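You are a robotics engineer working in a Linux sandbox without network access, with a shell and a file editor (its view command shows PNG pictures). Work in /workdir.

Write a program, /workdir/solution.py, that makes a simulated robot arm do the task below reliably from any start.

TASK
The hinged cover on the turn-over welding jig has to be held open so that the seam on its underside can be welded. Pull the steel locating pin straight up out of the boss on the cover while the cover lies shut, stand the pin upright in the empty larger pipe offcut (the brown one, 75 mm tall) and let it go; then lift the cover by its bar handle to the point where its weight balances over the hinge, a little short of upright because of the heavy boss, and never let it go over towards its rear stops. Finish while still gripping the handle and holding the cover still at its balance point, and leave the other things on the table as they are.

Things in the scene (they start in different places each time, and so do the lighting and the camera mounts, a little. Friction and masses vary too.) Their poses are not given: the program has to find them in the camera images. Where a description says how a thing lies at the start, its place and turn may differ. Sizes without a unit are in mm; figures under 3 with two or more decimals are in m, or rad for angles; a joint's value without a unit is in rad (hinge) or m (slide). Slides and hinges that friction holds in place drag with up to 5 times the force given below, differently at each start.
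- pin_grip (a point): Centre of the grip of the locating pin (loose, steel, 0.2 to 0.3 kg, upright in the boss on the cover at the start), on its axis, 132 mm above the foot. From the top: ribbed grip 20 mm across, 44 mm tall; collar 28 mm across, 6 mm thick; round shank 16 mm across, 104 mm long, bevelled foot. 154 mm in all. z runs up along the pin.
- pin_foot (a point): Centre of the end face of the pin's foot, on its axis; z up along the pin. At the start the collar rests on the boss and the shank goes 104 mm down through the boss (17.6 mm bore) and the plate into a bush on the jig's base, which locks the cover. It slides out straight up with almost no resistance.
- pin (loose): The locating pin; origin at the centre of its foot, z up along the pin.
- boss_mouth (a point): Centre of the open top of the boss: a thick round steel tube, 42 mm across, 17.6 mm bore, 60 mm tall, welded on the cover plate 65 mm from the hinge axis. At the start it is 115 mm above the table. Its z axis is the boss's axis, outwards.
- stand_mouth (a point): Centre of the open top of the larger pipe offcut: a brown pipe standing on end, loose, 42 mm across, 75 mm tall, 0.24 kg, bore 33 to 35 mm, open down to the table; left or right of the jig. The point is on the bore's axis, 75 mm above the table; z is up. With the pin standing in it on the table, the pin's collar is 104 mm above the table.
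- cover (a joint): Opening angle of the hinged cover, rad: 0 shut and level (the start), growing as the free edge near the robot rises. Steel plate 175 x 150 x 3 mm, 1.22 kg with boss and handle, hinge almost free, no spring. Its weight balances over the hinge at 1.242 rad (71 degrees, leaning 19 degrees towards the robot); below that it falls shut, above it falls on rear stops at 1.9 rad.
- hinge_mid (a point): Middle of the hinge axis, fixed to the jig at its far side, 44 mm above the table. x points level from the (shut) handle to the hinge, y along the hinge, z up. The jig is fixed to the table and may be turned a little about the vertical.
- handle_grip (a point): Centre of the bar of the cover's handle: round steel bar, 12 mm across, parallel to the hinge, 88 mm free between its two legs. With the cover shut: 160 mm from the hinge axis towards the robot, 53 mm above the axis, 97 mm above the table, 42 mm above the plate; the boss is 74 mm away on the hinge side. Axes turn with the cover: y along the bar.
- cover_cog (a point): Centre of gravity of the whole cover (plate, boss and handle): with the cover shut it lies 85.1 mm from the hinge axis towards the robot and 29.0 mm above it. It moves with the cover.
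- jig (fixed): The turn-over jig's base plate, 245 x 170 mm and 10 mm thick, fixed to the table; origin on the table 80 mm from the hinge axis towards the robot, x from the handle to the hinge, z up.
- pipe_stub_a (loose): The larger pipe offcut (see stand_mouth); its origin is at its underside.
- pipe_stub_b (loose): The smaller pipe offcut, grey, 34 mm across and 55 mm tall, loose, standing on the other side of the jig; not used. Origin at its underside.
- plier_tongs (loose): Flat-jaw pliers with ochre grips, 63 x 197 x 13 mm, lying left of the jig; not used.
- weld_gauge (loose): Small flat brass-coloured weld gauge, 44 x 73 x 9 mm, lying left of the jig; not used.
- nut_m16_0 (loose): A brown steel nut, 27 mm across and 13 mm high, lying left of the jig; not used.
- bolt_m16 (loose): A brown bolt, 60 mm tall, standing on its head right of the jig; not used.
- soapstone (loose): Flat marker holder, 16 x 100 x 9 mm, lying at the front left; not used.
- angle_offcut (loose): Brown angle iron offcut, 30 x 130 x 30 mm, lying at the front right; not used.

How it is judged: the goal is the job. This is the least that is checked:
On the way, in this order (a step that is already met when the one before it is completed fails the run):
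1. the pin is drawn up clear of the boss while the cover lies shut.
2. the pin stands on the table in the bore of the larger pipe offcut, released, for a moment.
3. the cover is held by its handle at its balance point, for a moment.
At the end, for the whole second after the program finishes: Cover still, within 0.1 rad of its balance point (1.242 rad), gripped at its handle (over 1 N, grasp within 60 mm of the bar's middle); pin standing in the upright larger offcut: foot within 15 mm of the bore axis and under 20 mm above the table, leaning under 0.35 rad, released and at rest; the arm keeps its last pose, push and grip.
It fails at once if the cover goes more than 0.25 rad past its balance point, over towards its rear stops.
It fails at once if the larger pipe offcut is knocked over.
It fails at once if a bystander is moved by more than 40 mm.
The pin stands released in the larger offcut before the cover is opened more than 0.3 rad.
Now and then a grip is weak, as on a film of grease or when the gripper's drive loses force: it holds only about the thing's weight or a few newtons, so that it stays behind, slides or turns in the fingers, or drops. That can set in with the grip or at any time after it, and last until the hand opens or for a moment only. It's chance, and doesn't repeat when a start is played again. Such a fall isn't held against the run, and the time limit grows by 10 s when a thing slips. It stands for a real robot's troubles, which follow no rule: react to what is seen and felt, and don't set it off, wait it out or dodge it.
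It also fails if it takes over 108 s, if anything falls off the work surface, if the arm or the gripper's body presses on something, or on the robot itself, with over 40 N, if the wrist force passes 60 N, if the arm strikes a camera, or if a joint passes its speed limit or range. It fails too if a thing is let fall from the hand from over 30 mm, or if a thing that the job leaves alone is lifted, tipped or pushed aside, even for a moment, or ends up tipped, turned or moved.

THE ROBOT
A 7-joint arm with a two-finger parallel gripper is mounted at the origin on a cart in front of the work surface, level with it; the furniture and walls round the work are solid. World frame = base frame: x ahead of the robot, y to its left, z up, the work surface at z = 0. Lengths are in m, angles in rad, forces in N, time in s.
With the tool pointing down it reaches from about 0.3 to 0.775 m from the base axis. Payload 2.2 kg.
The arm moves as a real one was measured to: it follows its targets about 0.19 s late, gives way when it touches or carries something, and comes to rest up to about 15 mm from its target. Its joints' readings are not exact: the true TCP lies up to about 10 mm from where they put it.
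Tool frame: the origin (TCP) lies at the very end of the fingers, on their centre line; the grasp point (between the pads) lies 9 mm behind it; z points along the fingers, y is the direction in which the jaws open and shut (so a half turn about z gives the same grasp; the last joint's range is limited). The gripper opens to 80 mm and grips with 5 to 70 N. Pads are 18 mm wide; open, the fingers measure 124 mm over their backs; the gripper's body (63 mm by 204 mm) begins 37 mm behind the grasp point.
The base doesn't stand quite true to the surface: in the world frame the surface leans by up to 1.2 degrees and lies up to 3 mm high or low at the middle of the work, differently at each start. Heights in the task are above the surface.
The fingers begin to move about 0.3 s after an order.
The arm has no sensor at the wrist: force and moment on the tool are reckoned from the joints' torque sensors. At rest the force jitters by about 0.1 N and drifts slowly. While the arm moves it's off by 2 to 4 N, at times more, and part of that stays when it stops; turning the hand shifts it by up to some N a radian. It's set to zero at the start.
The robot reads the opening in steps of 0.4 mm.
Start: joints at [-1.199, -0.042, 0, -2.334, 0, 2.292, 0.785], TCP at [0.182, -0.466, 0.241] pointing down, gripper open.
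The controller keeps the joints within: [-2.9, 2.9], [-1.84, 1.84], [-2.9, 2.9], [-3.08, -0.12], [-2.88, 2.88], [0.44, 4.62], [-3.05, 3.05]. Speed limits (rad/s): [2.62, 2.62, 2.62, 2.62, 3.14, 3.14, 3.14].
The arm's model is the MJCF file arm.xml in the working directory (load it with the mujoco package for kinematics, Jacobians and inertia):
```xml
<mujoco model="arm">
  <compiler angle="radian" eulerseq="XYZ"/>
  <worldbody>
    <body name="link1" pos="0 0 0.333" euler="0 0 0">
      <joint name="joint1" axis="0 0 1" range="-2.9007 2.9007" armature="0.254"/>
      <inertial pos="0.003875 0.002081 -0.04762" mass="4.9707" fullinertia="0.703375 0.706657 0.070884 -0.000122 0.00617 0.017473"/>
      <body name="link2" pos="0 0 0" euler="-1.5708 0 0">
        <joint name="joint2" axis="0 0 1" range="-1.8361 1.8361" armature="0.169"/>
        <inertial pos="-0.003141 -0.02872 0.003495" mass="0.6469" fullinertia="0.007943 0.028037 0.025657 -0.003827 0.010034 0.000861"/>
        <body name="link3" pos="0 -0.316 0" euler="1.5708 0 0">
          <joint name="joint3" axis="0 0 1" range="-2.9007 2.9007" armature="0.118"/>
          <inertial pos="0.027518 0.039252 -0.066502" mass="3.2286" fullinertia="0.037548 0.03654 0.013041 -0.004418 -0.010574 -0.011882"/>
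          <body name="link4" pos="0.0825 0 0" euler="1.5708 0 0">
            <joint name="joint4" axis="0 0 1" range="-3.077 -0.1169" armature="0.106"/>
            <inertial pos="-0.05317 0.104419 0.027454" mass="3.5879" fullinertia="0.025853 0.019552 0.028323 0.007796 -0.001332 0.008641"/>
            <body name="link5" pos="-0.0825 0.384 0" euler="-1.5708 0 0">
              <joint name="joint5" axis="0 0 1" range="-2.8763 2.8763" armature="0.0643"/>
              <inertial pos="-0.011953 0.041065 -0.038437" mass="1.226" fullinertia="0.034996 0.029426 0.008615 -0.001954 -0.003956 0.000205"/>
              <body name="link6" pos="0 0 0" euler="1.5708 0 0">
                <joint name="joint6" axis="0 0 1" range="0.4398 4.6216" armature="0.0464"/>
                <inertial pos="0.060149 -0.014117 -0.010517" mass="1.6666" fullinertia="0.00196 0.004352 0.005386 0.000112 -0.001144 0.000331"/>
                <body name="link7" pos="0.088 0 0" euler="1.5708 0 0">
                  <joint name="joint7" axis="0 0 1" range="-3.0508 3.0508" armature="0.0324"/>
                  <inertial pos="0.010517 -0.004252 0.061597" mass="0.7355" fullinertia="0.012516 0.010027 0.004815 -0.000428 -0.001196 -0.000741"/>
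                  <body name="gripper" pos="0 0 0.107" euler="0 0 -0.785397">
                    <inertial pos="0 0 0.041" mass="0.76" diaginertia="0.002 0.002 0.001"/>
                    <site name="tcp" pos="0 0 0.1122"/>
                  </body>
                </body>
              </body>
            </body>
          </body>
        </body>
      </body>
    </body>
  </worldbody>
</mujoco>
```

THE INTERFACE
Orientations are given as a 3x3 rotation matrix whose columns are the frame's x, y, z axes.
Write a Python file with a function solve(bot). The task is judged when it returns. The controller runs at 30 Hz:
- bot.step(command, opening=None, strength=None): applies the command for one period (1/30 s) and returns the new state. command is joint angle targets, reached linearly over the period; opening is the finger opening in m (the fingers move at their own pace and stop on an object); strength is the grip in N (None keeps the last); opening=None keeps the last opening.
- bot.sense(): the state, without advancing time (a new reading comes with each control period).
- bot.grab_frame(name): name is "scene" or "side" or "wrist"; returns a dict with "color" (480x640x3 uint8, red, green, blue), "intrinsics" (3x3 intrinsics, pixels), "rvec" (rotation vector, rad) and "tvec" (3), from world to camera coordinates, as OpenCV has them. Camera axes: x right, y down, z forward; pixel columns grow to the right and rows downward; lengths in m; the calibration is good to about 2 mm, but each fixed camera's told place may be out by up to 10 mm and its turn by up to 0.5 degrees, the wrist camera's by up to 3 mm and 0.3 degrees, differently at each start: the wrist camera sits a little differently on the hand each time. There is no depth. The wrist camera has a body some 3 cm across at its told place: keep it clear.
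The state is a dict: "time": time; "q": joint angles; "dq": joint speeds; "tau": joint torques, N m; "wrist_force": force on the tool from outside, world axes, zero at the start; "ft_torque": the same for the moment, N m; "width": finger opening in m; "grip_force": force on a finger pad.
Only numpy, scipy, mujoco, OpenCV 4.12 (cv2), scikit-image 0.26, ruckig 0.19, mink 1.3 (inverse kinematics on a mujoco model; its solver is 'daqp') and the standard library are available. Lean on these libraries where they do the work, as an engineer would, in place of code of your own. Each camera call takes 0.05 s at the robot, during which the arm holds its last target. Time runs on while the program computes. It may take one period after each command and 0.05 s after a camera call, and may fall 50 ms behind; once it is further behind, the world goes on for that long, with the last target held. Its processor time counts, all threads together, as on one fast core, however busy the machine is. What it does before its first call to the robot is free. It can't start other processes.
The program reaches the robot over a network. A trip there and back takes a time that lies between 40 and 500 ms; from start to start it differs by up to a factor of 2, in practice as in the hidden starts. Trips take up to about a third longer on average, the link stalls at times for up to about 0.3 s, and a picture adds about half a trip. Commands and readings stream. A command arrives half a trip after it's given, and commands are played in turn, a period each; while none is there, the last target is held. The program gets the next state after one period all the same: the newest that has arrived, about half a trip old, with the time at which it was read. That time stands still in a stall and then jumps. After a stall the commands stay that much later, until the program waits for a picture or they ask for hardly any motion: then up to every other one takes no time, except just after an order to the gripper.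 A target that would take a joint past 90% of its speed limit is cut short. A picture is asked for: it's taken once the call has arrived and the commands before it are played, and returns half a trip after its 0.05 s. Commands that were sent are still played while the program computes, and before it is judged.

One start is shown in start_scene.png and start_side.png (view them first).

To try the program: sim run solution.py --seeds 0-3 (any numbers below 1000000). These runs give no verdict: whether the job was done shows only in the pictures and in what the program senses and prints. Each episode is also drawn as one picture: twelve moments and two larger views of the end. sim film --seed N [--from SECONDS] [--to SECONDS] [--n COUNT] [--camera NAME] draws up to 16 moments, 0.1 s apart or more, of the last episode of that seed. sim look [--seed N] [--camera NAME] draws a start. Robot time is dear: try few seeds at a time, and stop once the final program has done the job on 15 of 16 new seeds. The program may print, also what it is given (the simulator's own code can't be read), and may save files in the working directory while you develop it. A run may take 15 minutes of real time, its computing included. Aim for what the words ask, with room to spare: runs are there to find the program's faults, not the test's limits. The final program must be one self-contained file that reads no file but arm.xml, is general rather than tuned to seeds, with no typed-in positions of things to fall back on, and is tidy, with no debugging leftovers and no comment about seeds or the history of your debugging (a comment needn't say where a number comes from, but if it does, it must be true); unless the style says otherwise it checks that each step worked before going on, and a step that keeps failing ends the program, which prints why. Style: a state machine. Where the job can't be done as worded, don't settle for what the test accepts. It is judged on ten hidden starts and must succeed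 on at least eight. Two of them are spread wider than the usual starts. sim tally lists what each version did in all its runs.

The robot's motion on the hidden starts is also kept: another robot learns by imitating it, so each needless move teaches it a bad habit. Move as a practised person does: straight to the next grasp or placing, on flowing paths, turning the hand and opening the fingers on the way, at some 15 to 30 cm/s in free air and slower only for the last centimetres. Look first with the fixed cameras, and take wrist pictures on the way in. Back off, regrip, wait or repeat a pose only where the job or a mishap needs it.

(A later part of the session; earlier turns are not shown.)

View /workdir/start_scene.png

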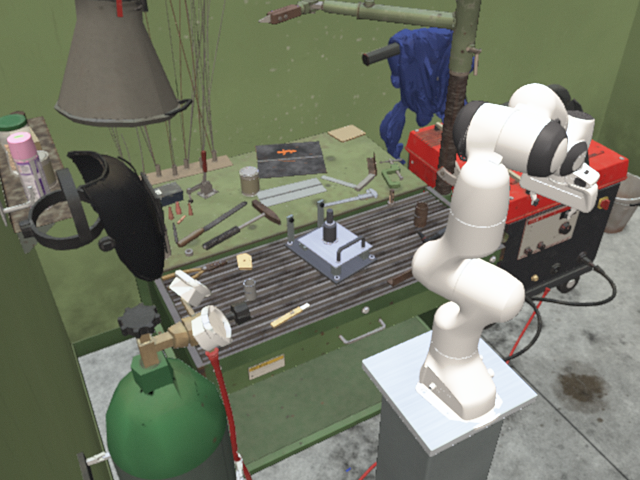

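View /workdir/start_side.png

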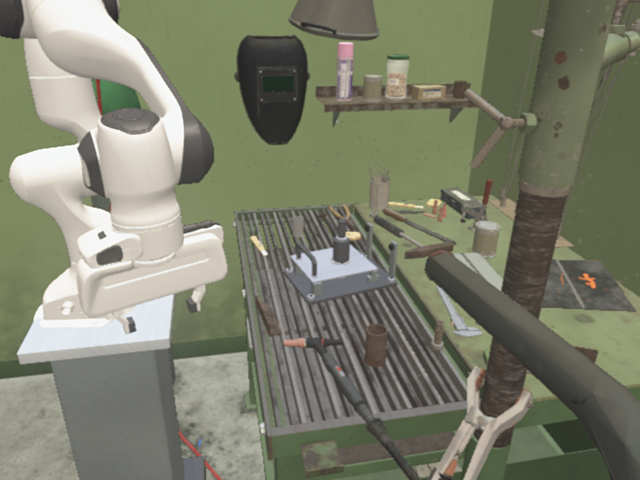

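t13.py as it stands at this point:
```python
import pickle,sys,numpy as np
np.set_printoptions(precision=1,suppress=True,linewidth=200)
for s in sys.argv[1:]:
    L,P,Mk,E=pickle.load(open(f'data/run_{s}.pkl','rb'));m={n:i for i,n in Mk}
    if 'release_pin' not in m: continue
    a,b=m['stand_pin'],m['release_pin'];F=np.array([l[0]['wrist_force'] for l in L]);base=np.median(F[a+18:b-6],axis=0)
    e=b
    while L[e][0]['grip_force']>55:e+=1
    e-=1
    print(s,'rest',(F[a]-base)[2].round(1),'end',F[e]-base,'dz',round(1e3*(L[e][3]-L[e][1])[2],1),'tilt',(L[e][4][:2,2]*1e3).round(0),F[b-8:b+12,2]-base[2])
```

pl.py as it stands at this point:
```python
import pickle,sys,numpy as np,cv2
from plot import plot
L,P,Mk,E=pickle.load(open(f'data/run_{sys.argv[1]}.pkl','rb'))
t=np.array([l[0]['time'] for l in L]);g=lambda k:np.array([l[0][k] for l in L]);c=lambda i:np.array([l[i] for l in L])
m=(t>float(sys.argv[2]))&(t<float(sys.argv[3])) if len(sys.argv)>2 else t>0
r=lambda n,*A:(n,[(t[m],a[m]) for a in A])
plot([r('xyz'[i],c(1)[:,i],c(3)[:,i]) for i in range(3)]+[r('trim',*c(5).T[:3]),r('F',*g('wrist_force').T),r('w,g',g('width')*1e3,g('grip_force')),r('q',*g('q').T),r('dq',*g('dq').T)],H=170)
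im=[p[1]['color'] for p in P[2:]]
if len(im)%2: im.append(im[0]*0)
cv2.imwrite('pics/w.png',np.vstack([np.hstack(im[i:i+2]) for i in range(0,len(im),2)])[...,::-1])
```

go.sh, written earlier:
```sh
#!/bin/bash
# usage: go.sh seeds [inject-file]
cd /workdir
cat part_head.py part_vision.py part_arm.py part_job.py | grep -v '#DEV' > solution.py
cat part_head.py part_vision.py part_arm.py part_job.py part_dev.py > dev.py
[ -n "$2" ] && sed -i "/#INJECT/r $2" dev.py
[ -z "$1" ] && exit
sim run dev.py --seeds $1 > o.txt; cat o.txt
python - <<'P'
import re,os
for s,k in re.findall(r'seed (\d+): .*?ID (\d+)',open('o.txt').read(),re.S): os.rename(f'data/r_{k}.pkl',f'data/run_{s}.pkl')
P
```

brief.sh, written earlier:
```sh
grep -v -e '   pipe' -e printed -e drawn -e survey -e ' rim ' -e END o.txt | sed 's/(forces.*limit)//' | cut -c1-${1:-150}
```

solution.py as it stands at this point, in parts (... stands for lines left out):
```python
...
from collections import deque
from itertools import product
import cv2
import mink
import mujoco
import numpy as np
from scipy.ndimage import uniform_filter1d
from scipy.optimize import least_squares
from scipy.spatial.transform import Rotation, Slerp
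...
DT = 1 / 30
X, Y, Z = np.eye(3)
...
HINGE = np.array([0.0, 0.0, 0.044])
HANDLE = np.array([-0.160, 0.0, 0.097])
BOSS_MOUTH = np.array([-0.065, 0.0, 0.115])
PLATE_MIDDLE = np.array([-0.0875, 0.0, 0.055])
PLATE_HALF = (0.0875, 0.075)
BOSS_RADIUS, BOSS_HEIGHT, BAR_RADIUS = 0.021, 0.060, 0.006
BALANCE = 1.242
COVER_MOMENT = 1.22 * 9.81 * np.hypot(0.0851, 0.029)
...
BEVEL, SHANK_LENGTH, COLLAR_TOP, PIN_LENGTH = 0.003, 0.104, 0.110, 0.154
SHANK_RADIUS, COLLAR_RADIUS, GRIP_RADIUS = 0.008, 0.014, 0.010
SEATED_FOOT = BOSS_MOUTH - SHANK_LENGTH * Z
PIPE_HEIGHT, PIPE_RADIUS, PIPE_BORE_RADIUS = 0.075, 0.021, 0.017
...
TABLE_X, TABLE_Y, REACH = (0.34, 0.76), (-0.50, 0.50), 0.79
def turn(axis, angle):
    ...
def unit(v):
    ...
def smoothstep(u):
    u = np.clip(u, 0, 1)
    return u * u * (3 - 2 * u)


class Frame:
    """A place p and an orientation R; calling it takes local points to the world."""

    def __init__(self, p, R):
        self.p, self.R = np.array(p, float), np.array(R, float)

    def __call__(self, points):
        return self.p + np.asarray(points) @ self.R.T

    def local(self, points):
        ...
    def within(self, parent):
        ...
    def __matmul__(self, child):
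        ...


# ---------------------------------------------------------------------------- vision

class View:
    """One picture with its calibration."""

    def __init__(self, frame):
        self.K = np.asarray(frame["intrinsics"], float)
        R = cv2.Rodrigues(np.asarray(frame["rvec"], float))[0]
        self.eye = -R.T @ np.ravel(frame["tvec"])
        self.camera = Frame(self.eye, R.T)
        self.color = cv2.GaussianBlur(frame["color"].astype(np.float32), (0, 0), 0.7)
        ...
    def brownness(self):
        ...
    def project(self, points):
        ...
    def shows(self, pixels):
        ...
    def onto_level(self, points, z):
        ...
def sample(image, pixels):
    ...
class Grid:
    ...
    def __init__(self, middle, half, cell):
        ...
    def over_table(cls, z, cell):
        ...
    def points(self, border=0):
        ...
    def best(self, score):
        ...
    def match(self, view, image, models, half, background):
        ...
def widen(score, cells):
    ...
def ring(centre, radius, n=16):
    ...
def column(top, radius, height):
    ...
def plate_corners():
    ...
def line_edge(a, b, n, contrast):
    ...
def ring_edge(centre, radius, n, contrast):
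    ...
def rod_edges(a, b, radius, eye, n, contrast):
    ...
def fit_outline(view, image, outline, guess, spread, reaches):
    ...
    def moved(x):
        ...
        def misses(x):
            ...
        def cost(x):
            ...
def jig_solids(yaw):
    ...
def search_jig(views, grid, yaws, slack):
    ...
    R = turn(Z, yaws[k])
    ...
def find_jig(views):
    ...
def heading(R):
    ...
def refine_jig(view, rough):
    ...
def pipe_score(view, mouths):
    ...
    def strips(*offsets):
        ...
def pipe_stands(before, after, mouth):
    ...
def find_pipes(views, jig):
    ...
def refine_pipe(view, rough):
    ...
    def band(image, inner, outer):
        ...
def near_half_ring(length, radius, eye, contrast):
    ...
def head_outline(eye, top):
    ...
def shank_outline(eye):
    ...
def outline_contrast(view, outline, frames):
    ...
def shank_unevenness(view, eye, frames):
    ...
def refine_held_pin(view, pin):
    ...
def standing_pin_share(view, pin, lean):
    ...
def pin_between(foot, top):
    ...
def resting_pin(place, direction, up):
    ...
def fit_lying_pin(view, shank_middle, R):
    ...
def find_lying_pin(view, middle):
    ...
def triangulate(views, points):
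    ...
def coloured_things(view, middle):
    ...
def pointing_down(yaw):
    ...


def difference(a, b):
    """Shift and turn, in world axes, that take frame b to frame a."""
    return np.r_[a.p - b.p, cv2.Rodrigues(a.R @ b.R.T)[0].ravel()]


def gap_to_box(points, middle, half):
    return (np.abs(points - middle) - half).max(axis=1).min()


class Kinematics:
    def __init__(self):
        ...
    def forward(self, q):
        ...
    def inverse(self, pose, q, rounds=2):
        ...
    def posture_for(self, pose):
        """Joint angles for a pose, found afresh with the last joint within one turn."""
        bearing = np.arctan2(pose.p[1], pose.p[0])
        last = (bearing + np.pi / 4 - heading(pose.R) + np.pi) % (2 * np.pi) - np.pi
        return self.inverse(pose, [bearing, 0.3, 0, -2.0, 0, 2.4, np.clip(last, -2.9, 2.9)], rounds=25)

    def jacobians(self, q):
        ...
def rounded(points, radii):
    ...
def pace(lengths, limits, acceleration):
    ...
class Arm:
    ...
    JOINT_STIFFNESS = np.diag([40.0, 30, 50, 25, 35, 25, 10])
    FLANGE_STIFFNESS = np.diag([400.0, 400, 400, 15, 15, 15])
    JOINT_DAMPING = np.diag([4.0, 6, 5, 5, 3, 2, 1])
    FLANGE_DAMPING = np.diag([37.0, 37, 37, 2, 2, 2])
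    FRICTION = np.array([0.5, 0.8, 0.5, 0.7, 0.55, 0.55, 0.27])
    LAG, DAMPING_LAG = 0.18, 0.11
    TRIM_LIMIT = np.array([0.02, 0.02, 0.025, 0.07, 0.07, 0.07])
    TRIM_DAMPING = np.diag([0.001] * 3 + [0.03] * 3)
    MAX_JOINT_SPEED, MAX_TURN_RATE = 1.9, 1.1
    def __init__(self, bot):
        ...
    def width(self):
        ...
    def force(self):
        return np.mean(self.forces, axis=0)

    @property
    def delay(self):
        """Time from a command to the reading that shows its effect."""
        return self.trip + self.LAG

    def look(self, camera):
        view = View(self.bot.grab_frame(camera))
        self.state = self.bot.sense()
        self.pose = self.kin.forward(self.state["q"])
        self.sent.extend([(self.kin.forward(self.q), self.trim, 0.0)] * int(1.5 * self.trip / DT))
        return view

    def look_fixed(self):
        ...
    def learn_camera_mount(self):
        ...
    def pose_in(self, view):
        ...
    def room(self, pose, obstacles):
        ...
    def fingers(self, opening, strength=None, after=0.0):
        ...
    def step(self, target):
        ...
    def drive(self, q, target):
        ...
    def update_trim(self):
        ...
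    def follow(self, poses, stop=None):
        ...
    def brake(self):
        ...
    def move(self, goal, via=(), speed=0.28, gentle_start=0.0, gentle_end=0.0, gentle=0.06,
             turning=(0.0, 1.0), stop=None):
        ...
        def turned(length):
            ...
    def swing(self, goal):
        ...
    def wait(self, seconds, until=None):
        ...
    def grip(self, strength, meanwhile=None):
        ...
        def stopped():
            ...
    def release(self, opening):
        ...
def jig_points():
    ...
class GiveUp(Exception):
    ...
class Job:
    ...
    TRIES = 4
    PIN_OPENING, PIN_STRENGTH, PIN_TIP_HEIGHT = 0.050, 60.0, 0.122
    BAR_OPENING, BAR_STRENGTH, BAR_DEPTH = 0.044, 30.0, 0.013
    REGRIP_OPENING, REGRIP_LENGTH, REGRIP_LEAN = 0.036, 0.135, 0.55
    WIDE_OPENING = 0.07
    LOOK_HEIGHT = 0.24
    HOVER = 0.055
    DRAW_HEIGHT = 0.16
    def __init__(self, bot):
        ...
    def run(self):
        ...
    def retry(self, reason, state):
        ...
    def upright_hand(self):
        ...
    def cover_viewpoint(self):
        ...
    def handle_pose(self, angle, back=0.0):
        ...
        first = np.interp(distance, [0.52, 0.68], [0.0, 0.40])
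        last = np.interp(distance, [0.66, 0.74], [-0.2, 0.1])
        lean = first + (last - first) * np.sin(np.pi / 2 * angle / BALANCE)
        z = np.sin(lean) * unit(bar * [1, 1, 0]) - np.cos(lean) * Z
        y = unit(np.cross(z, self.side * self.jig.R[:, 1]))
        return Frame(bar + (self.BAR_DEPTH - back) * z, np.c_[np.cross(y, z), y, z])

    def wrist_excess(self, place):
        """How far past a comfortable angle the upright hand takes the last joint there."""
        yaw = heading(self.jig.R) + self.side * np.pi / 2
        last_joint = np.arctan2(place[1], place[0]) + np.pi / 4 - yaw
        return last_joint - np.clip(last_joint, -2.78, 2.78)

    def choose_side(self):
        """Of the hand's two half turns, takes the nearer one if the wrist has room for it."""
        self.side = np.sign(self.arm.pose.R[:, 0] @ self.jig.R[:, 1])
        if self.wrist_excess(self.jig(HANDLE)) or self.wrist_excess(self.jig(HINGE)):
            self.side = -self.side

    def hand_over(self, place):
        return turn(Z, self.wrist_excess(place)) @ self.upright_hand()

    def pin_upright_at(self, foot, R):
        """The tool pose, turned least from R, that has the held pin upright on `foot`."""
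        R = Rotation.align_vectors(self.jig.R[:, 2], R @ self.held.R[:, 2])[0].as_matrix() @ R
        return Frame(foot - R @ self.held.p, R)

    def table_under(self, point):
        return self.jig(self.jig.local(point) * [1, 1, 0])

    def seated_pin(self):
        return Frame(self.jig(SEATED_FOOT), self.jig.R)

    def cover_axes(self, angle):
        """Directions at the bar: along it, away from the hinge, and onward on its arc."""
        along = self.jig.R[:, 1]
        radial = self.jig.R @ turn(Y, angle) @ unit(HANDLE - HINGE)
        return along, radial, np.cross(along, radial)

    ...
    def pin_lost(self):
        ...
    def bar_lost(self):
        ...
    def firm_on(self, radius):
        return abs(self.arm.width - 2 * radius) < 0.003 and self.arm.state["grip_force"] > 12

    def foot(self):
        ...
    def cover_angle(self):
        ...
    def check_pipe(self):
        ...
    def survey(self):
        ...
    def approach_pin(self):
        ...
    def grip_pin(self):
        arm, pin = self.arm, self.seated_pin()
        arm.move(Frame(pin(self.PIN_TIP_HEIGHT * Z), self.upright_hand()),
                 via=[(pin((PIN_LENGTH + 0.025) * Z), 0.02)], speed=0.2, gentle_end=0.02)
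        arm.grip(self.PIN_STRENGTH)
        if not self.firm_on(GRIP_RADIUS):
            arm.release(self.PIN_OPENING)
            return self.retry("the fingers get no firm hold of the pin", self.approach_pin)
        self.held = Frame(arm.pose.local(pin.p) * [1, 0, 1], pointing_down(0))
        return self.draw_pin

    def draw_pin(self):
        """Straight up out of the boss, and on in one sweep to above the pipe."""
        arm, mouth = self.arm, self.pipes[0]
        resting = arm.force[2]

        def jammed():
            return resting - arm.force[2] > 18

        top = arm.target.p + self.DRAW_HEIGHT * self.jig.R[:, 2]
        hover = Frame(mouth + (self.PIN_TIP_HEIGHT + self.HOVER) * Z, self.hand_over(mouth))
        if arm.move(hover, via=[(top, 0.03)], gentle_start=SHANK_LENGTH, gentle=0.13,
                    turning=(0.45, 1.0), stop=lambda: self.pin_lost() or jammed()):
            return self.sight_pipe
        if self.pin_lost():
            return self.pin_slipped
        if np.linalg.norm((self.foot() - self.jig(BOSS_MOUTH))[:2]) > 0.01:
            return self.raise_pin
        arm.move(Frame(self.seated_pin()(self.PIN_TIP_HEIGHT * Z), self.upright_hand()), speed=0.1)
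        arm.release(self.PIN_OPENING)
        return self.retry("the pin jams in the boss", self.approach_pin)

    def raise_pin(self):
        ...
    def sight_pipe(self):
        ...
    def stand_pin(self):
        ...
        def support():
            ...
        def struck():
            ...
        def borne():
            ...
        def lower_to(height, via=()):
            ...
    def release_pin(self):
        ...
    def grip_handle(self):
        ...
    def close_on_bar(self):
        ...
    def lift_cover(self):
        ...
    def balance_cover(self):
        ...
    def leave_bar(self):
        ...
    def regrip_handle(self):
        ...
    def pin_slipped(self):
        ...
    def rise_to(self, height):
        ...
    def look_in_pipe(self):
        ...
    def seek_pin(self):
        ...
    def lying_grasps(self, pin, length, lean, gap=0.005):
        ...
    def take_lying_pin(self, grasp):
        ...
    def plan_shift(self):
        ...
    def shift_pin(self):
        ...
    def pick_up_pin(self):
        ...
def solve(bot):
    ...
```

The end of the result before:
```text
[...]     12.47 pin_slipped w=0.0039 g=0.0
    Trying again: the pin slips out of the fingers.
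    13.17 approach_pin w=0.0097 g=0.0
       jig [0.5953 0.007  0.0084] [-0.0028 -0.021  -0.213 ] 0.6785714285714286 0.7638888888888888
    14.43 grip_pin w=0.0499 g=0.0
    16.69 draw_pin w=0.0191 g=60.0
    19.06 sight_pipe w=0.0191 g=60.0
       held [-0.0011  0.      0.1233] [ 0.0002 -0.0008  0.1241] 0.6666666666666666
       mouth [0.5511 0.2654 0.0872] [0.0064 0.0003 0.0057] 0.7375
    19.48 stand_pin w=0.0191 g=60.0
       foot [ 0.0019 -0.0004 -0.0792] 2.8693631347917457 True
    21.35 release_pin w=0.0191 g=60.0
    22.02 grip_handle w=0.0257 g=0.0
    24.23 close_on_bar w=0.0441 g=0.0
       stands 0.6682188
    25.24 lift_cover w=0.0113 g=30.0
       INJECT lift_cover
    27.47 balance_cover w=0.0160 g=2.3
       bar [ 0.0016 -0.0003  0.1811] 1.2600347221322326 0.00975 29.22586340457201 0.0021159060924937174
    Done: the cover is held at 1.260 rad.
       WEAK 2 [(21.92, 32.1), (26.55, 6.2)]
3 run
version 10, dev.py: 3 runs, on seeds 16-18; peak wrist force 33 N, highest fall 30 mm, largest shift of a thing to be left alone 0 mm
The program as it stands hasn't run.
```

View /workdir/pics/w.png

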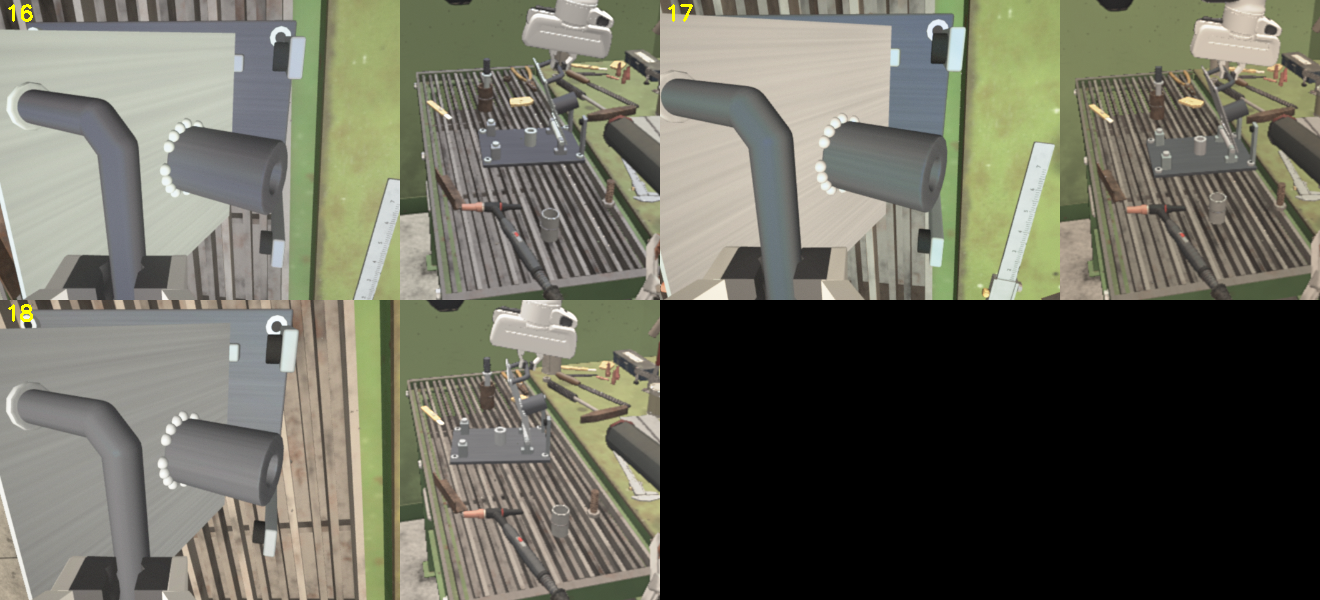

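```bash
cd /workdir; python - <<'E'
s=open('part_job.py').read()
s=s.replace('''        arm.move(Frame(pin(self.PIN_TIP_HEIGHT * Z), self.upright_hand()),
                 via=[(pin((PIN_LENGTH + 0.025) * Z), 0.02)], speed=0.2, gentle_end=0.02)
''','''        if not arm.move(self.pin_grasp(), via=[(pin((PIN_LENGTH + 0.025) * Z), 0.02)], speed=0.2,
                        gentle_end=0.02, stop=arm.bump_guard()):
            return self.retry("the hand bumps into something above the pin", self.approach_pin)
''')
s=s.replace("arm.move(Frame(self.seated_pin()(self.PIN_TIP_HEIGHT * Z), self.upright_hand()), speed=0.1)","arm.move(self.pin_grasp(), speed=0.1)")
s=s.replace("    def cover_axes",'''    def pin_grasp(self):
        return Frame(self.seated_pin()(self.PIN_TIP_HEIGHT * Z), self.upright_hand())

    def cover_axes''')
a=s.index("    def wrist_excess");b=s.index("    def pin_upright_at")
s=s[:a]+'''    def choose_side(self):
        """Of the hand's two half turns, takes the nearer one if the wrist has room for it."""
        self.side = np.sign(self.arm.pose.R[:, 0] @ self.jig.R[:, 1])
        if any(wrist_excess(self.jig(point), self.upright_hand()) for point in (HANDLE, HINGE)):
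            self.side = -self.side

    def hand_over(self, place):
        """The upright hand; near the table's ends it is squared up so as not to jut out."""
        squared = smoothstep((abs(place[1]) - 0.3) / 0.1)
        R = turn(Z, -squared * heading(self.jig.R)) @ self.upright_hand()
        return turn(Z, wrist_excess(place, R)) @ R

'''+s[b:]
s=s.replace("abs(self.arm.width - 2 * radius) < 0.003","abs(self.arm.width - 2 * radius) < 0.002")
a=s.index("    TRIES = 4");b=s.index("    def __init__")
s=s[:a]+'''    TRIES = 4
    PIN_OPENING, BAR_OPENING, WIDE_OPENING, REGRIP_OPENING = 0.050, 0.044, 0.070, 0.036
    PIN_STRENGTH, BAR_STRENGTH = 60.0, 30.0
    PIN_TIP_HEIGHT = 0.122   # fingertips above the pin's foot
    BAR_DEPTH = 0.013        # bar's axis behind the fingertips
    LOOK_HEIGHT = 0.24       # fingertips above the table for a wrist picture
    DRAW_HEIGHT = 0.16       # clears the boss even if the pin slides in the fingers
    HOVER = 0.055            # pin's foot above the pipe for the wrist picture
    REGRIP_LENGTH, REGRIP_LEAN = 0.135, 0.55   # grasp of a fallen pin

'''+s[b:]
open('part_job.py','w').write(s)
s=open('part_arm.py').read()
s=s.replace('''def gap_to_box''','''def last_joint_for(place, R):
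    """The last joint's angle for a hand that points down at the place."""
    return np.arctan2(place[1], place[0]) + np.pi / 4 - heading(R)


def wrist_excess(place, R):
    """How far past a comfortable angle that takes the last joint."""
    angle = last_joint_for(place, R)
    return angle - np.clip(angle, -2.78, 2.78)


def gap_to_box''').replace("(bearing + np.pi / 4 - heading(pose.R) + np.pi)","(last_joint_for(pose.p, pose.R) + np.pi)")
s=s.replace('''    def look(self''','''    def bump_guard(self):
        """A test for whether the tool has met something below it since now."""
        start = self.force[2]
        return lambda: self.force[2] - start > 12

    def look(self''')
open('part_arm.py','w').write(s)
E
./go.sh 19-22 >/dev/null; bash brief.sh 130; python t13.py 19 20 21 22; python pl.py 20; sed -n '/^# -* arm/,$p' solution.py | head -420; awk 'length>100' solution.py | wc -l; wc -l solution.py
```

View /workdir/pics/z.png

```text
seed 19: ran (19.57 s, 0.05 s of it while the program computed)
  peaks : {'wrist_N': 15.51, 'joint_speed': 0.34}
       jig [0.5918 0.0426 0.    ] -0.2 0.80643606 -1.0 0.18333333333333332
    0.94 approach_pin w=0.0803 g=0.0
       jig [0.6012 0.0238 0.004 ] [-0.0021 -0.0114 -0.2226] 0.6785714285714286 0.75
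    4.23 grip_pin w=0.0499 g=0.0
    6.41 draw_pin w=0.0191 g=60.0
    8.60 sight_pipe w=0.0191 g=60.0
       held [-0.0003 -0.      0.122 ] [-0.0025 -0.002   0.1217] 0.6666666666666666
       mouth [0.4962 0.2279 0.0808] [-0.0003 -0.0004  0.0028] 0.65
    8.95 stand_pin w=0.0191 g=60.0
       foot [ 0.002  -0.0002 -0.0759] 2.3871815478167555 True
    10.75 release_pin w=0.0191 g=60.0
    11.35 grip_handle w=0.0250 g=0.0
    13.35 close_on_bar w=0.0441 g=0.0
       stands 0.67092377
    14.28 lift_cover w=0.0113 g=30.0
    16.52 balance_cover w=0.0113 g=30.0
       bar [-0.0007 -0.0049  0.1712] 1.2468144148133928 0.01131 30.009793639183044 0.0014727897396867558
    Done: the cover is held at 1.247 rad.
seed 20: stopped at 19.48 s: the force at the wrist passed 60 N (19.48 s, 0.05 s of it while the program computed)
  peaks : {'wrist_N': 60.16, 'joint_speed': 0.4}
       jig [ 0.6095 -0.012   0.    ] 0.0 0.8076607 -1.0 0.19446666666666668
    0.98 approach_pin w=0.0803 g=0.0
       jig [ 0.6098 -0.0046  0.0052] [-0.0061 -0.0117  0.0134] 0.6071428571428571 0.6805555555555556
    4.10 grip_pin w=0.0499 g=0.0
    6.27 draw_pin w=0.0191 g=60.0
    8.97 sight_pipe w=0.0191 g=60.0
       held [-0.0004 -0.      0.1222] [-0.0009  0.0007  0.1164] 0.4375
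       mouth [ 0.597  -0.3316  0.0659] [-0.0027  0.0038 -0.0133] 0.5625
    9.32 stand_pin w=0.0191 g=60.0
       foot [ 0.0016 -0.0007 -0.0507] 8.509582601159417 True
    10.95 release_pin w=0.0191 g=60.0
    11.57 grip_handle w=0.0250 g=0.0
    14.27 close_on_bar w=0.0441 g=0.0
       stands 0.60993576
    15.21 lift_cover w=0.0109 g=29.5
    Trying again: the handle slips out of the fingers.
    16.98 regrip_handle w=0.0074 g=24.0
    Trying again: the cover hasn't fallen shut.
    18.98 regrip_handle w=0.0437 g=25.8
seed 21: ran (22.45 s, 0.05 s of it while the program computed)
  peaks : {'wrist_N': 14.14, 'joint_speed': 0.43}
       jig [ 0.6598 -0.0054  0.    ] -0.2 0.80351496 -1.0 0.31106666666666666
    1.48 approach_pin w=0.0803 g=0.0
       jig [ 0.6611 -0.0146  0.0035] [-0.0086  0.0082 -0.2055] 0.6726190476190477 0.8611111111111112
    4.83 grip_pin w=0.0499 g=0.0
    7.18 draw_pin w=0.0191 g=60.0
    9.68 sight_pipe w=0.0191 g=60.0
       held [-0.0005 -0.      0.1225] [-0.0007  0.0003  0.1166] 0.59375
       mouth [ 0.5758 -0.2793  0.0829] [-0.0006 -0.0034  0.0038] 0.6625
    10.31 stand_pin w=0.0191 g=60.0
       foot [ 0.0003  0.0014 -0.0698] 2.530079775960397 True
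    12.08 release_pin w=0.0191 g=60.0
    12.86 grip_handle w=0.0250 g=0.0
    15.35 close_on_bar w=0.0441 g=0.0
       stands 0.73000664
    16.45 lift_cover w=0.0113 g=30.0
    18.70 balance_cover w=0.0113 g=30.0
       bar [-0.0029 -0.0062  0.1705] 1.2338825715954038 0.01131 29.999558329582214 0.0017566354635172037
    Done: the cover is held at 1.234 rad.
       WEAK 1 [(12.78, 15.9)]
seed 22: ran (22.52 s, 0.05 s of it while the program computed)
  peaks : {'wrist_N': 14.14, 'joint_speed': 0.41}
       jig [ 0.6291 -0.0193  0.    ] 0.10000000000000002 0.7822693 -1.0 0.25553333333333333
    1.23 approach_pin w=0.0803 g=0.0
       jig [ 0.6434 -0.0395  0.0011] [-0.017   0.0037  0.0792] 0.6904761904761905 0.75
    4.33 grip_pin w=0.0499 g=0.0
    6.78 draw_pin w=0.0191 g=60.0
    9.78 sight_pipe w=0.0191 g=60.0
       held [-0.0008 -0.      0.1211] [-0.0025 -0.0002  0.1193] 0.6666666666666666
       mouth [0.5361 0.3775 0.0767] [ 0.0061 -0.0003  0.0003] 0.725
    10.27 stand_pin w=0.0191 g=60.0
       foot [ 0.0002 -0.002  -0.075 ] 2.351871068960941 True
    12.17 release_pin w=0.0191 g=60.0
    12.86 grip_handle w=0.0257 g=0.0
    15.77 close_on_bar w=0.0441 g=0.0
       stands 0.6383525
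    16.79 lift_cover w=0.0113 g=30.0
    19.02 balance_cover w=0.0113 g=30.0
       bar [-0.0035 -0.0043  0.173 ] 1.2304630000814762 0.01131 30.001240968704224 0.0018182788740517054
    Done: the cover is held at 1.230 rad.
       WEAK 1 [(12.77, 15.9)]
4 run
19 rest -1.3 end [-2.3  0.4  3.8] dz 5.0 tilt [18.  1.] [ 0.1 -0.4 -0.8  0.1  1.9  4.2  3.2  3.4  3.4  3.4  3.2  3.4  3.6  3.7  3.7  3.6  3.6  3.7  3.7  3.8]
20 rest -2.7 end [-1.3  1.5  6.7] dz 11.0 tilt [ -1. -11.] [-0.2 -1.  -0.9 -0.4  6.8  0.1  3.   3.4  4.   4.7  5.6  6.5  6.4  6.7  6.8  6.7  5.9  6.4  6.3  6.6]
# ---------------------------------------------------------------------------- arm

def pointing_down(yaw):
    return turn(Z, yaw) @ np.diag([1.0, -1.0, -1.0])


def difference(a, b):
    """Shift and turn, in world axes, that take frame b to frame a."""
    return np.r_[a.p - b.p, cv2.Rodrigues(a.R @ b.R.T)[0].ravel()]


def last_joint_for(place, R):
    """The last joint's angle for a hand that points down at the place."""
    return np.arctan2(place[1], place[0]) + np.pi / 4 - heading(R)


def wrist_excess(place, R):
    """How far past a comfortable angle that takes the last joint."""
    angle = last_joint_for(place, R)
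    return angle - np.clip(angle, -2.78, 2.78)


def gap_to_box(points, middle, half):
    return (np.abs(points - middle) - half).max(axis=1).min()


class Kinematics:
    def __init__(self):
        self.model = mujoco.MjModel.from_xml_path("arm.xml")
        self.config = mink.Configuration(self.model)
        self.tool = mink.FrameTask("tcp", "site", position_cost=4.0, orientation_cost=0.4)
        self.posture = mink.PostureTask(self.model, [0, 0, 0.15, 0, 0.09, 0, 0])
        self.posture.set_target(np.zeros(7))
        self.limits = [mink.ConfigurationLimit(self.model, min_distance_from_limits=0.08)]

    def forward(self, q):
        self.config.update(q)
        site = self.config.data.site("tcp")
        return Frame(site.xpos, site.xmat.reshape(3, 3))

    def inverse(self, pose, q, rounds=2):
        self.config.update(q)
        self.tool.set_target(
            mink.SE3.from_rotation_and_translation(mink.SO3.from_matrix(pose.R), pose.p))
        for _ in range(rounds):
            step = mink.solve_ik(self.config, [self.tool, self.posture], 1.0, "daqp",
                                 damping=1e-4, limits=self.limits)
            self.config.integrate_inplace(step / max(1.0, np.abs(step).max() / 0.4), 1.0)
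        return self.config.q.copy()

    def posture_for(self, pose):
        """Joint angles for a pose, found afresh with the last joint within one turn."""
        bearing = np.arctan2(pose.p[1], pose.p[0])
        last = (last_joint_for(pose.p, pose.R) + np.pi) % (2 * np.pi) - np.pi
        return self.inverse(pose, [bearing, 0.3, 0, -2.0, 0, 2.4, np.clip(last, -2.9, 2.9)], rounds=25)

    def jacobians(self, q):
        """World-axis Jacobians of the TCP and of the flange."""
        self.config.update(q)
        tcp, flange = np.zeros((2, 6, 7))
        model, data = self.model, self.config.data
        mujoco.mj_jacSite(model, data, tcp[:3], tcp[3:], model.site("tcp").id)
        mujoco.mj_jacBody(model, data, flange[:3], flange[3:], model.body("gripper").id)
        return tcp, flange


def rounded(points, radii):
    """Dense points along a polyline whose corners are rounded over the given lengths."""
    path = [points[0]]
    u = np.linspace(0, 1, 15)[:, None]
    for i, radius in enumerate(radii, start=1):
        corner = points[i]
        share = 1.0 if i == len(radii) else 0.5
        a = corner + unit(path[-1] - corner) * min(radius, np.linalg.norm(path[-1] - corner))
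        onward = points[i + 1] - corner
        b = corner + unit(onward) * min(2 * radius, share * np.linalg.norm(onward))
        path.extend((1 - u) ** 2 * a + 2 * u * (1 - u) * corner + u ** 2 * b)
    return np.array(path + [points[-1]])


def pace(lengths, limits, acceleration):
    """Smooth progress along a path, one length per period, under speed limits along it."""
    gaps = np.diff(lengths)
    v = np.r_[0, limits[1:-1], 0]
    for i in range(len(gaps)):
        v[i + 1] = min(v[i + 1], np.sqrt(v[i] ** 2 + 2 * acceleration * gaps[i]))
    for i in reversed(range(len(gaps))):
        v[i] = min(v[i], np.sqrt(v[i + 1] ** 2 + 2 * acceleration * gaps[i]))
    times = np.r_[0, np.cumsum(2 * gaps / (v[1:] + v[:-1]))]
    progress = np.interp(np.arange(-2 * DT, times[-1] + 4 * DT, DT), times, lengths)
    return uniform_filter1d(progress, 7, mode="nearest")


class Arm:
    """Makes the soft, late arm follow tool poses, offsetting its friction and its sag."""

    # Approximate values, fitted to the arm's recorded motion.
    JOINT_STIFFNESS = np.diag([40.0, 30, 50, 25, 35, 25, 10])
    FLANGE_STIFFNESS = np.diag([400.0, 400, 400, 15, 15, 15])
    JOINT_DAMPING = np.diag([4.0, 6, 5, 5, 3, 2, 1])
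    FLANGE_DAMPING = np.diag([37.0, 37, 37, 2, 2, 2])
    FRICTION = np.array([0.5, 0.8, 0.5, 0.7, 0.55, 0.55, 0.27])
    LAG, DAMPING_LAG = 0.18, 0.11
    TRIM_LIMIT = np.array([0.02, 0.02, 0.025, 0.07, 0.07, 0.07])
    TRIM_DAMPING = np.diag([0.001] * 3 + [0.03] * 3)
    MAX_JOINT_SPEED, MAX_TURN_RATE = 1.9, 1.1

    def __init__(self, bot):
        self.kin = Kinematics()
        self.bot = bot
        self.state = bot.sense()
        self.q = np.array(self.state["q"])
        self.command = self.q.copy()
        self.target = self.pose = self.kin.forward(self.q)
        self.trim = np.zeros(6)
        self.sliding = np.zeros(7)
        self.push = np.zeros(3)   # force that the tool is to exert
        self.blocked = []         # directions in which a contact holds the tool
        self.trip = 0.25
        self.tool_in_camera = None
        self.sent = deque(maxlen=45)
        self.forces = deque([np.zeros(3)], maxlen=6)
        self.orders = deque()

    @property
    def width(self):
        return self.state["width"]

    @property
    def force(self):
        return np.mean(self.forces, axis=0)

    @property
    def delay(self):
        """Time from a command to the reading that shows its effect."""
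        return self.trip + self.LAG

    def bump_guard(self):
        """A test for whether the tool has met something below it since now."""
        start = self.force[2]
        return lambda: self.force[2] - start > 12

    def look(self, camera):
        view = View(self.bot.grab_frame(camera))
        self.state = self.bot.sense()
        self.pose = self.kin.forward(self.state["q"])
        self.sent.extend([(self.kin.forward(self.q), self.trim, 0.0)] * int(1.5 * self.trip / DT))
        return view

    def look_fixed(self):
        """Pictures from both fixed cameras; the second one also times the link."""
        scene = self.look("scene")
        asked = self.state["time"]
        side = self.look("side")
        self.trip = np.clip((self.state["time"] - asked - 0.05) / 1.5, 0.04, 0.55)
        return {"scene": scene, "side": side}

    def learn_camera_mount(self):
        """Notes where the tool is as the wrist camera has it; the arm must be at rest."""
        camera = self.look("wrist").camera
        self.tool_in_camera = self.pose.within(camera)

    def pose_in(self, view):
        """The tool's pose at the very moment of a wrist picture."""
        return view.camera @ self.tool_in_camera

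    def room(self, pose, obstacles):
        """The gap between the obstacle points and the fingers, hand and camera at a pose."""
        camera = self.tool_in_camera.local(np.zeros(3))
        boxes = [(-0.010 * Z, [0.010, 0.032, 0.010]), (-0.033 * Z, [0.011, 0.041, 0.013]),
                 (-0.096 * Z, [0.032, 0.102, 0.050]), (camera, [0.02, 0.02, 0.02])]
        return min(gap_to_box(pose.local(obstacles), *box) for box in boxes)

    def fingers(self, opening, strength=None, after=0.0):
        """Orders the fingers with the next command, or that much later."""
        self.orders = deque([{}] * int(after / DT) + [{"opening": opening, "strength": strength}])

    def step(self, target):
        """One period towards a pose."""
        self.drive(self.kin.inverse(target, self.q), target)

    def drive(self, q, target):
        dq = (q - self.q) / DT
        self.sliding = np.clip(self.sliding + dq * DT / 0.004, -1, 1)
        tcp, flange = self.kin.jacobians(q)
        stiffness = self.JOINT_STIFFNESS + flange.T @ self.FLANGE_STIFFNESS @ flange
        damping = self.JOINT_DAMPING + flange.T @ self.FLANGE_DAMPING @ flange
        torque = self.FRICTION * self.sliding + damping @ dq + tcp[:3].T @ self.push
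        # With every joint equally late, the tool stays on its path.
        wanted = (q - self.DAMPING_LAG * dq + np.linalg.solve(stiffness, torque)
                  + tcp.T @ np.linalg.solve(tcp @ tcp.T + self.TRIM_DAMPING, self.trim))
        low, high = self.kin.model.jnt_range.T
        change = np.clip(wanted, low + 0.04, high - 0.04) - self.command
        self.command = self.command + change / max(1, np.abs(change).max() / DT / self.MAX_JOINT_SPEED)
        self.sent.append((self.kin.forward(q), self.trim, np.linalg.norm(tcp[:3] @ dq)))
        self.q, self.target = q, target

        before = self.state["time"]
        self.state = self.bot.step(self.command, **(self.orders.popleft() if self.orders else {}))
        if self.state["time"] > before:
            self.pose = self.kin.forward(self.state["q"])
            self.forces.append(self.state["wrist_force"])
            self.update_trim()

    def update_trim(self):
        """Compares the reading with the nearest of the targets that it can stem from."""
        sent = list(self.sent)[::-1]
        age = int(self.delay / DT)
        candidates = sent[max(age - 4, 0):age + 8]
        if not candidates:
            return
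        target, trim, speed = min(candidates, key=lambda c: np.linalg.norm(c[0].p - self.pose.p))
        change = difference(target, self.pose) + trim - self.trim
        for direction in self.blocked:
            change[:3] -= direction * (change[:3] @ direction)
        if len(self.blocked) > 1:
            change[3:] = 0
        rate = 3.0 / (1 + (speed / 0.11) ** 2)
        self.trim = np.clip(self.trim + rate * DT * change, -self.TRIM_LIMIT, self.TRIM_LIMIT)

    def follow(self, poses, stop=None):
        """Plays the poses; returns False if `stop` ended that early."""
        for pose in poses:
            self.step(pose)
            if stop and stop():
                self.brake()
                return False
        return True

    def brake(self):
        stride = self.target.p - self.sent[-2][0].p
        for share in (0.75, 0.5, 0.25):
            self.step(Frame(self.target.p + share * stride, self.target.R))

    def move(self, goal, via=(), speed=0.28, gentle_start=0.0, gentle_end=0.0, gentle=0.06,
             turning=(0.0, 1.0), stop=None):
        """One flowing move past the (point, rounding) pairs in `via`.

        The first and last lengths given go at the `gentle` speed, and the hand turns over
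        the share `turning` of the way.
        """
        path = rounded([self.target.p] + [p for p, _ in via] + [goal.p], [r for _, r in via])
        along = np.r_[0, np.cumsum(np.linalg.norm(np.diff(path, axis=0), axis=1) + 1e-7)]
        lengths = np.linspace(0, along[-1], 150)

        def turned(length):
            return smoothstep((length / along[-1] - turning[0]) / (turning[1] - turning[0]))

        angle = np.linalg.norm(difference(goal, self.target)[3:])
        limits = np.where((lengths < gentle_start) | (lengths > along[-1] - gentle_end), gentle, speed)
        limits = np.minimum(limits, self.MAX_TURN_RATE
                            / (angle * np.gradient(turned(lengths), lengths[1]) + 1e-9))
        progress = pace(lengths, limits, 0.7)
        places = np.array([np.interp(progress, along, axis) for axis in path.T]).T
        turns = Slerp([0, 1], Rotation.from_matrix([self.target.R, goal.R]))(turned(progress))
        return self.follow(map(Frame, places, turns.as_matrix()), stop)

    def swing(self, goal):
        """Moves joint by joint, for large turns of the hand well above the table."""
        start, end = self.q, self.kin.posture_for(goal)
        span = max(np.abs((end - start) / [0.5, 0.6, 0.6, 0.8, 1.2, 1.2, 1.6]).max(), 0.3)
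        for share in pace(np.linspace(0, 1, 50), np.full(50, 1 / span), 2.5 / span):
            self.drive(start + share * (end - start), goal)

    def wait(self, seconds, until=None):
        """Holds the target; returns True as soon as `until` is met."""
        for _ in range(int(seconds / DT)):
            if until and until():
                return True
            self.step(self.target)
        return False

    def grip(self, strength, meanwhile=None):
        """Shuts the fingers until they squeeze something or meet."""
        start, widths = self.width, deque([1.0] * 3, maxlen=3)

        def stopped():
            widths.append(self.width)
            squeezing = self.state["grip_force"] > 0.5 * strength and np.ptp(widths) < 0.001
            return self.width < 0.003 or (self.width < start - 0.003 and squeezing)

        self.fingers(0.0, strength)
        self.wait(0.2)
        if meanwhile:
            meanwhile()
        self.wait(1.3 + self.trip, stopped)

    def release(self, opening):
        """Opens the fingers; returns True once they have parted."""
        start = self.width
        self.push = np.zeros(3)
        self.fingers(opening)
        parted = self.wait(2.0, lambda: self.width > min(start + 0.005, opening - 0.002))
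        self.blocked = []
        return parted


# ---------------------------------------------------------------------------- the job

def jig_points():
    """Points on the jig's base, cover, boss, handle and rear stops, in its own frame."""
    blocks = [np.mgrid[-0.19:0.06:14j, -0.085:0.085:10j, 0.0:0.01:2j],
              np.mgrid[-0.175:0.0:10j, -0.075:0.075:9j, 0.03:0.055:2j],
              np.mgrid[-0.086:-0.044:3j, -0.021:0.021:3j, 0.075:0.115:3j],
              np.mgrid[-0.166:-0.154:2j, -0.056:0.056:7j, 0.08:0.103:2j],
              np.mgrid[0.035:0.055:2j, -0.075:0.075:9j, 0.03:0.115:5j]]
    return np.vstack([block.reshape(3, -1).T for block in blocks])


class GiveUp(Exception):
    """A step keeps failing."""


class Job:
    """The state machine: each state does one step, checks it and returns the next state."""

    TRIES = 4
    PIN_OPENING, BAR_OPENING, WIDE_OPENING, REGRIP_OPENING = 0.050, 0.044, 0.070, 0.036
    PIN_STRENGTH, BAR_STRENGTH = 60.0, 30.0
    PIN_TIP_HEIGHT = 0.122   # fingertips above the pin's foot
    BAR_DEPTH = 0.013        # bar's axis behind the fingertips
    LOOK_HEIGHT = 0.24       # fingertips above the table for a wrist picture
    DRAW_HEIGHT = 0.16       # clears the boss even if the pin slides in the fingers
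    HOVER = 0.055            # pin's foot above the pipe for the wrist picture
    REGRIP_LENGTH, REGRIP_LEAN = 0.135, 0.55   # grasp of a fallen pin

    def __init__(self, bot):
        self.arm = Arm(bot)
        self.failures = {}
        self.views = {}      # the fixed cameras' first pictures
        self.jig = None      # frame of the jig
        self.side = None     # which way along the hinge the tool's x axis points: 1 or -1
        self.pipes = []      # places of the pipe's mouth, the likeliest first
        self.held = None     # frame of the gripped pin in the tool's frame
        self.lying = None    # frame of the pin after a fall
        self.obstacles = []  # points on the things round the fallen pin
        self.stowed = False  # whether the pin is known to stand in the pipe

    def run(self):
        state = self.survey
        try:
            while state:
                state = state()
        except GiveUp as reason:
            print(f"Giving up: {reason}.")

    def retry(self, reason, state):
        self.failures[reason] = self.failures.get(reason, 0) + 1
        if self.failures[reason] >= self.TRIES:
            raise GiveUp(reason)
        print(f"Trying again: {reason}.")
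        return state

    # Poses

    def upright_hand(self):
        return self.jig.R @ pointing_down(self.side * np.pi / 2)

    def cover_viewpoint(self):
        return Frame(self.jig([BOSS_MOUTH[0], 0.02 * self.side, self.LOOK_HEIGHT]), self.upright_hand())

    def handle_pose(self, angle, back=0.0):
        """The tool on the bar with the cover at `angle`, or `back` short of it.

        The hand leans towards the robot at first and turns with the cover as far as its
        reach allows, so that the bar rolls little between the pads. It leans within the
        arm's own plane, as the stretched wrist can't lean sideways.
        """
        bar = self.jig(HINGE + turn(Y, angle) @ (HANDLE - HINGE))
        distance = np.linalg.norm(self.jig.p[:2])
        first = np.interp(distance, [0.52, 0.68], [0.0, 0.40])
        last = np.interp(distance, [0.66, 0.74], [-0.2, 0.1])
        lean = first + (last - first) * np.sin(np.pi / 2 * angle / BALANCE)
        z = np.sin(lean) * unit(bar * [1, 1, 0]) - np.cos(lean) * Z
        y = unit(np.cross(z, self.side * self.jig.R[:, 1]))
        return Frame(bar + (self.BAR_DEPTH - back) * z, np.c_[np.cross(y, z), y, z])

    def choose_side(self):
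        """Of the hand's two half turns, takes the nearer one if the wrist has room for it."""
        self.side = np.sign(self.arm.pose.R[:, 0] @ self.jig.R[:, 1])
        if any(wrist_excess(self.jig(point), self.upright_hand()) for point in (HANDLE, HINGE)):
            self.side = -self.side

    def hand_over(self, place):
        """The upright hand; near the table's ends it is squared up so as not to jut out."""
        squared = smoothstep((abs(place[1]) - 0.3) / 0.1)
        R = turn(Z, -squared * heading(self.jig.R)) @ self.upright_hand()
        return turn(Z, wrist_excess(place, R)) @ R

    def pin_upright_at(self, foot, R):
        """The tool pose, turned least from R, that has the held pin upright on `foot`."""
        R = Rotation.align_vectors(self.jig.R[:, 2], R @ self.held.R[:, 2])[0].as_matrix() @ R
        return Frame(foot - R @ self.held.p, R)

    def table_under(self, point):
        return self.jig(self.jig.local(point) * [1, 1, 0])

    def seated_pin(self):
        return Frame(self.jig(SEATED_FOOT), self.jig.R)

    def pin_grasp(self):
        return Frame(self.seated_pin()(self.PIN_TIP_HEIGHT * Z), self.upright_hand())

    def cover_axes(self, angle):
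        """Directions at the bar: along it, away from the hinge, and onward on its arc."""
        along = self.jig.R[:, 1]
        radial = self.jig.R @ turn(Y, angle) @ unit(HANDLE - HINGE)
        return along, radial, np.cross(along, radial)

    # Readings

    def pin_lost(self):
        return self.arm.width < 2 * GRIP_RADIUS - 0.005

    def bar_lost(self):
        return self.arm.width < 2 * BAR_RADIUS - 0.004

    def firm_on(self, radius):
        return abs(self.arm.width - 2 * radius) < 0.002 and self.arm.state["grip_force"] > 12

15
1218 solution.py
Traceback (most recent call last):
  File "/workdir/t13.py", line 4, in <module>
    L,P,Mk,E=pickle.load(open(f'data/run_{s}.pkl','rb'));m={n:i for i,n in Mk}
                         ~~~~^^^^^^^^^^^^^^^^^^^^^^^^^^
FileNotFoundError: [Errno 2] No such file or directory: 'data/run_21.pkl'
```

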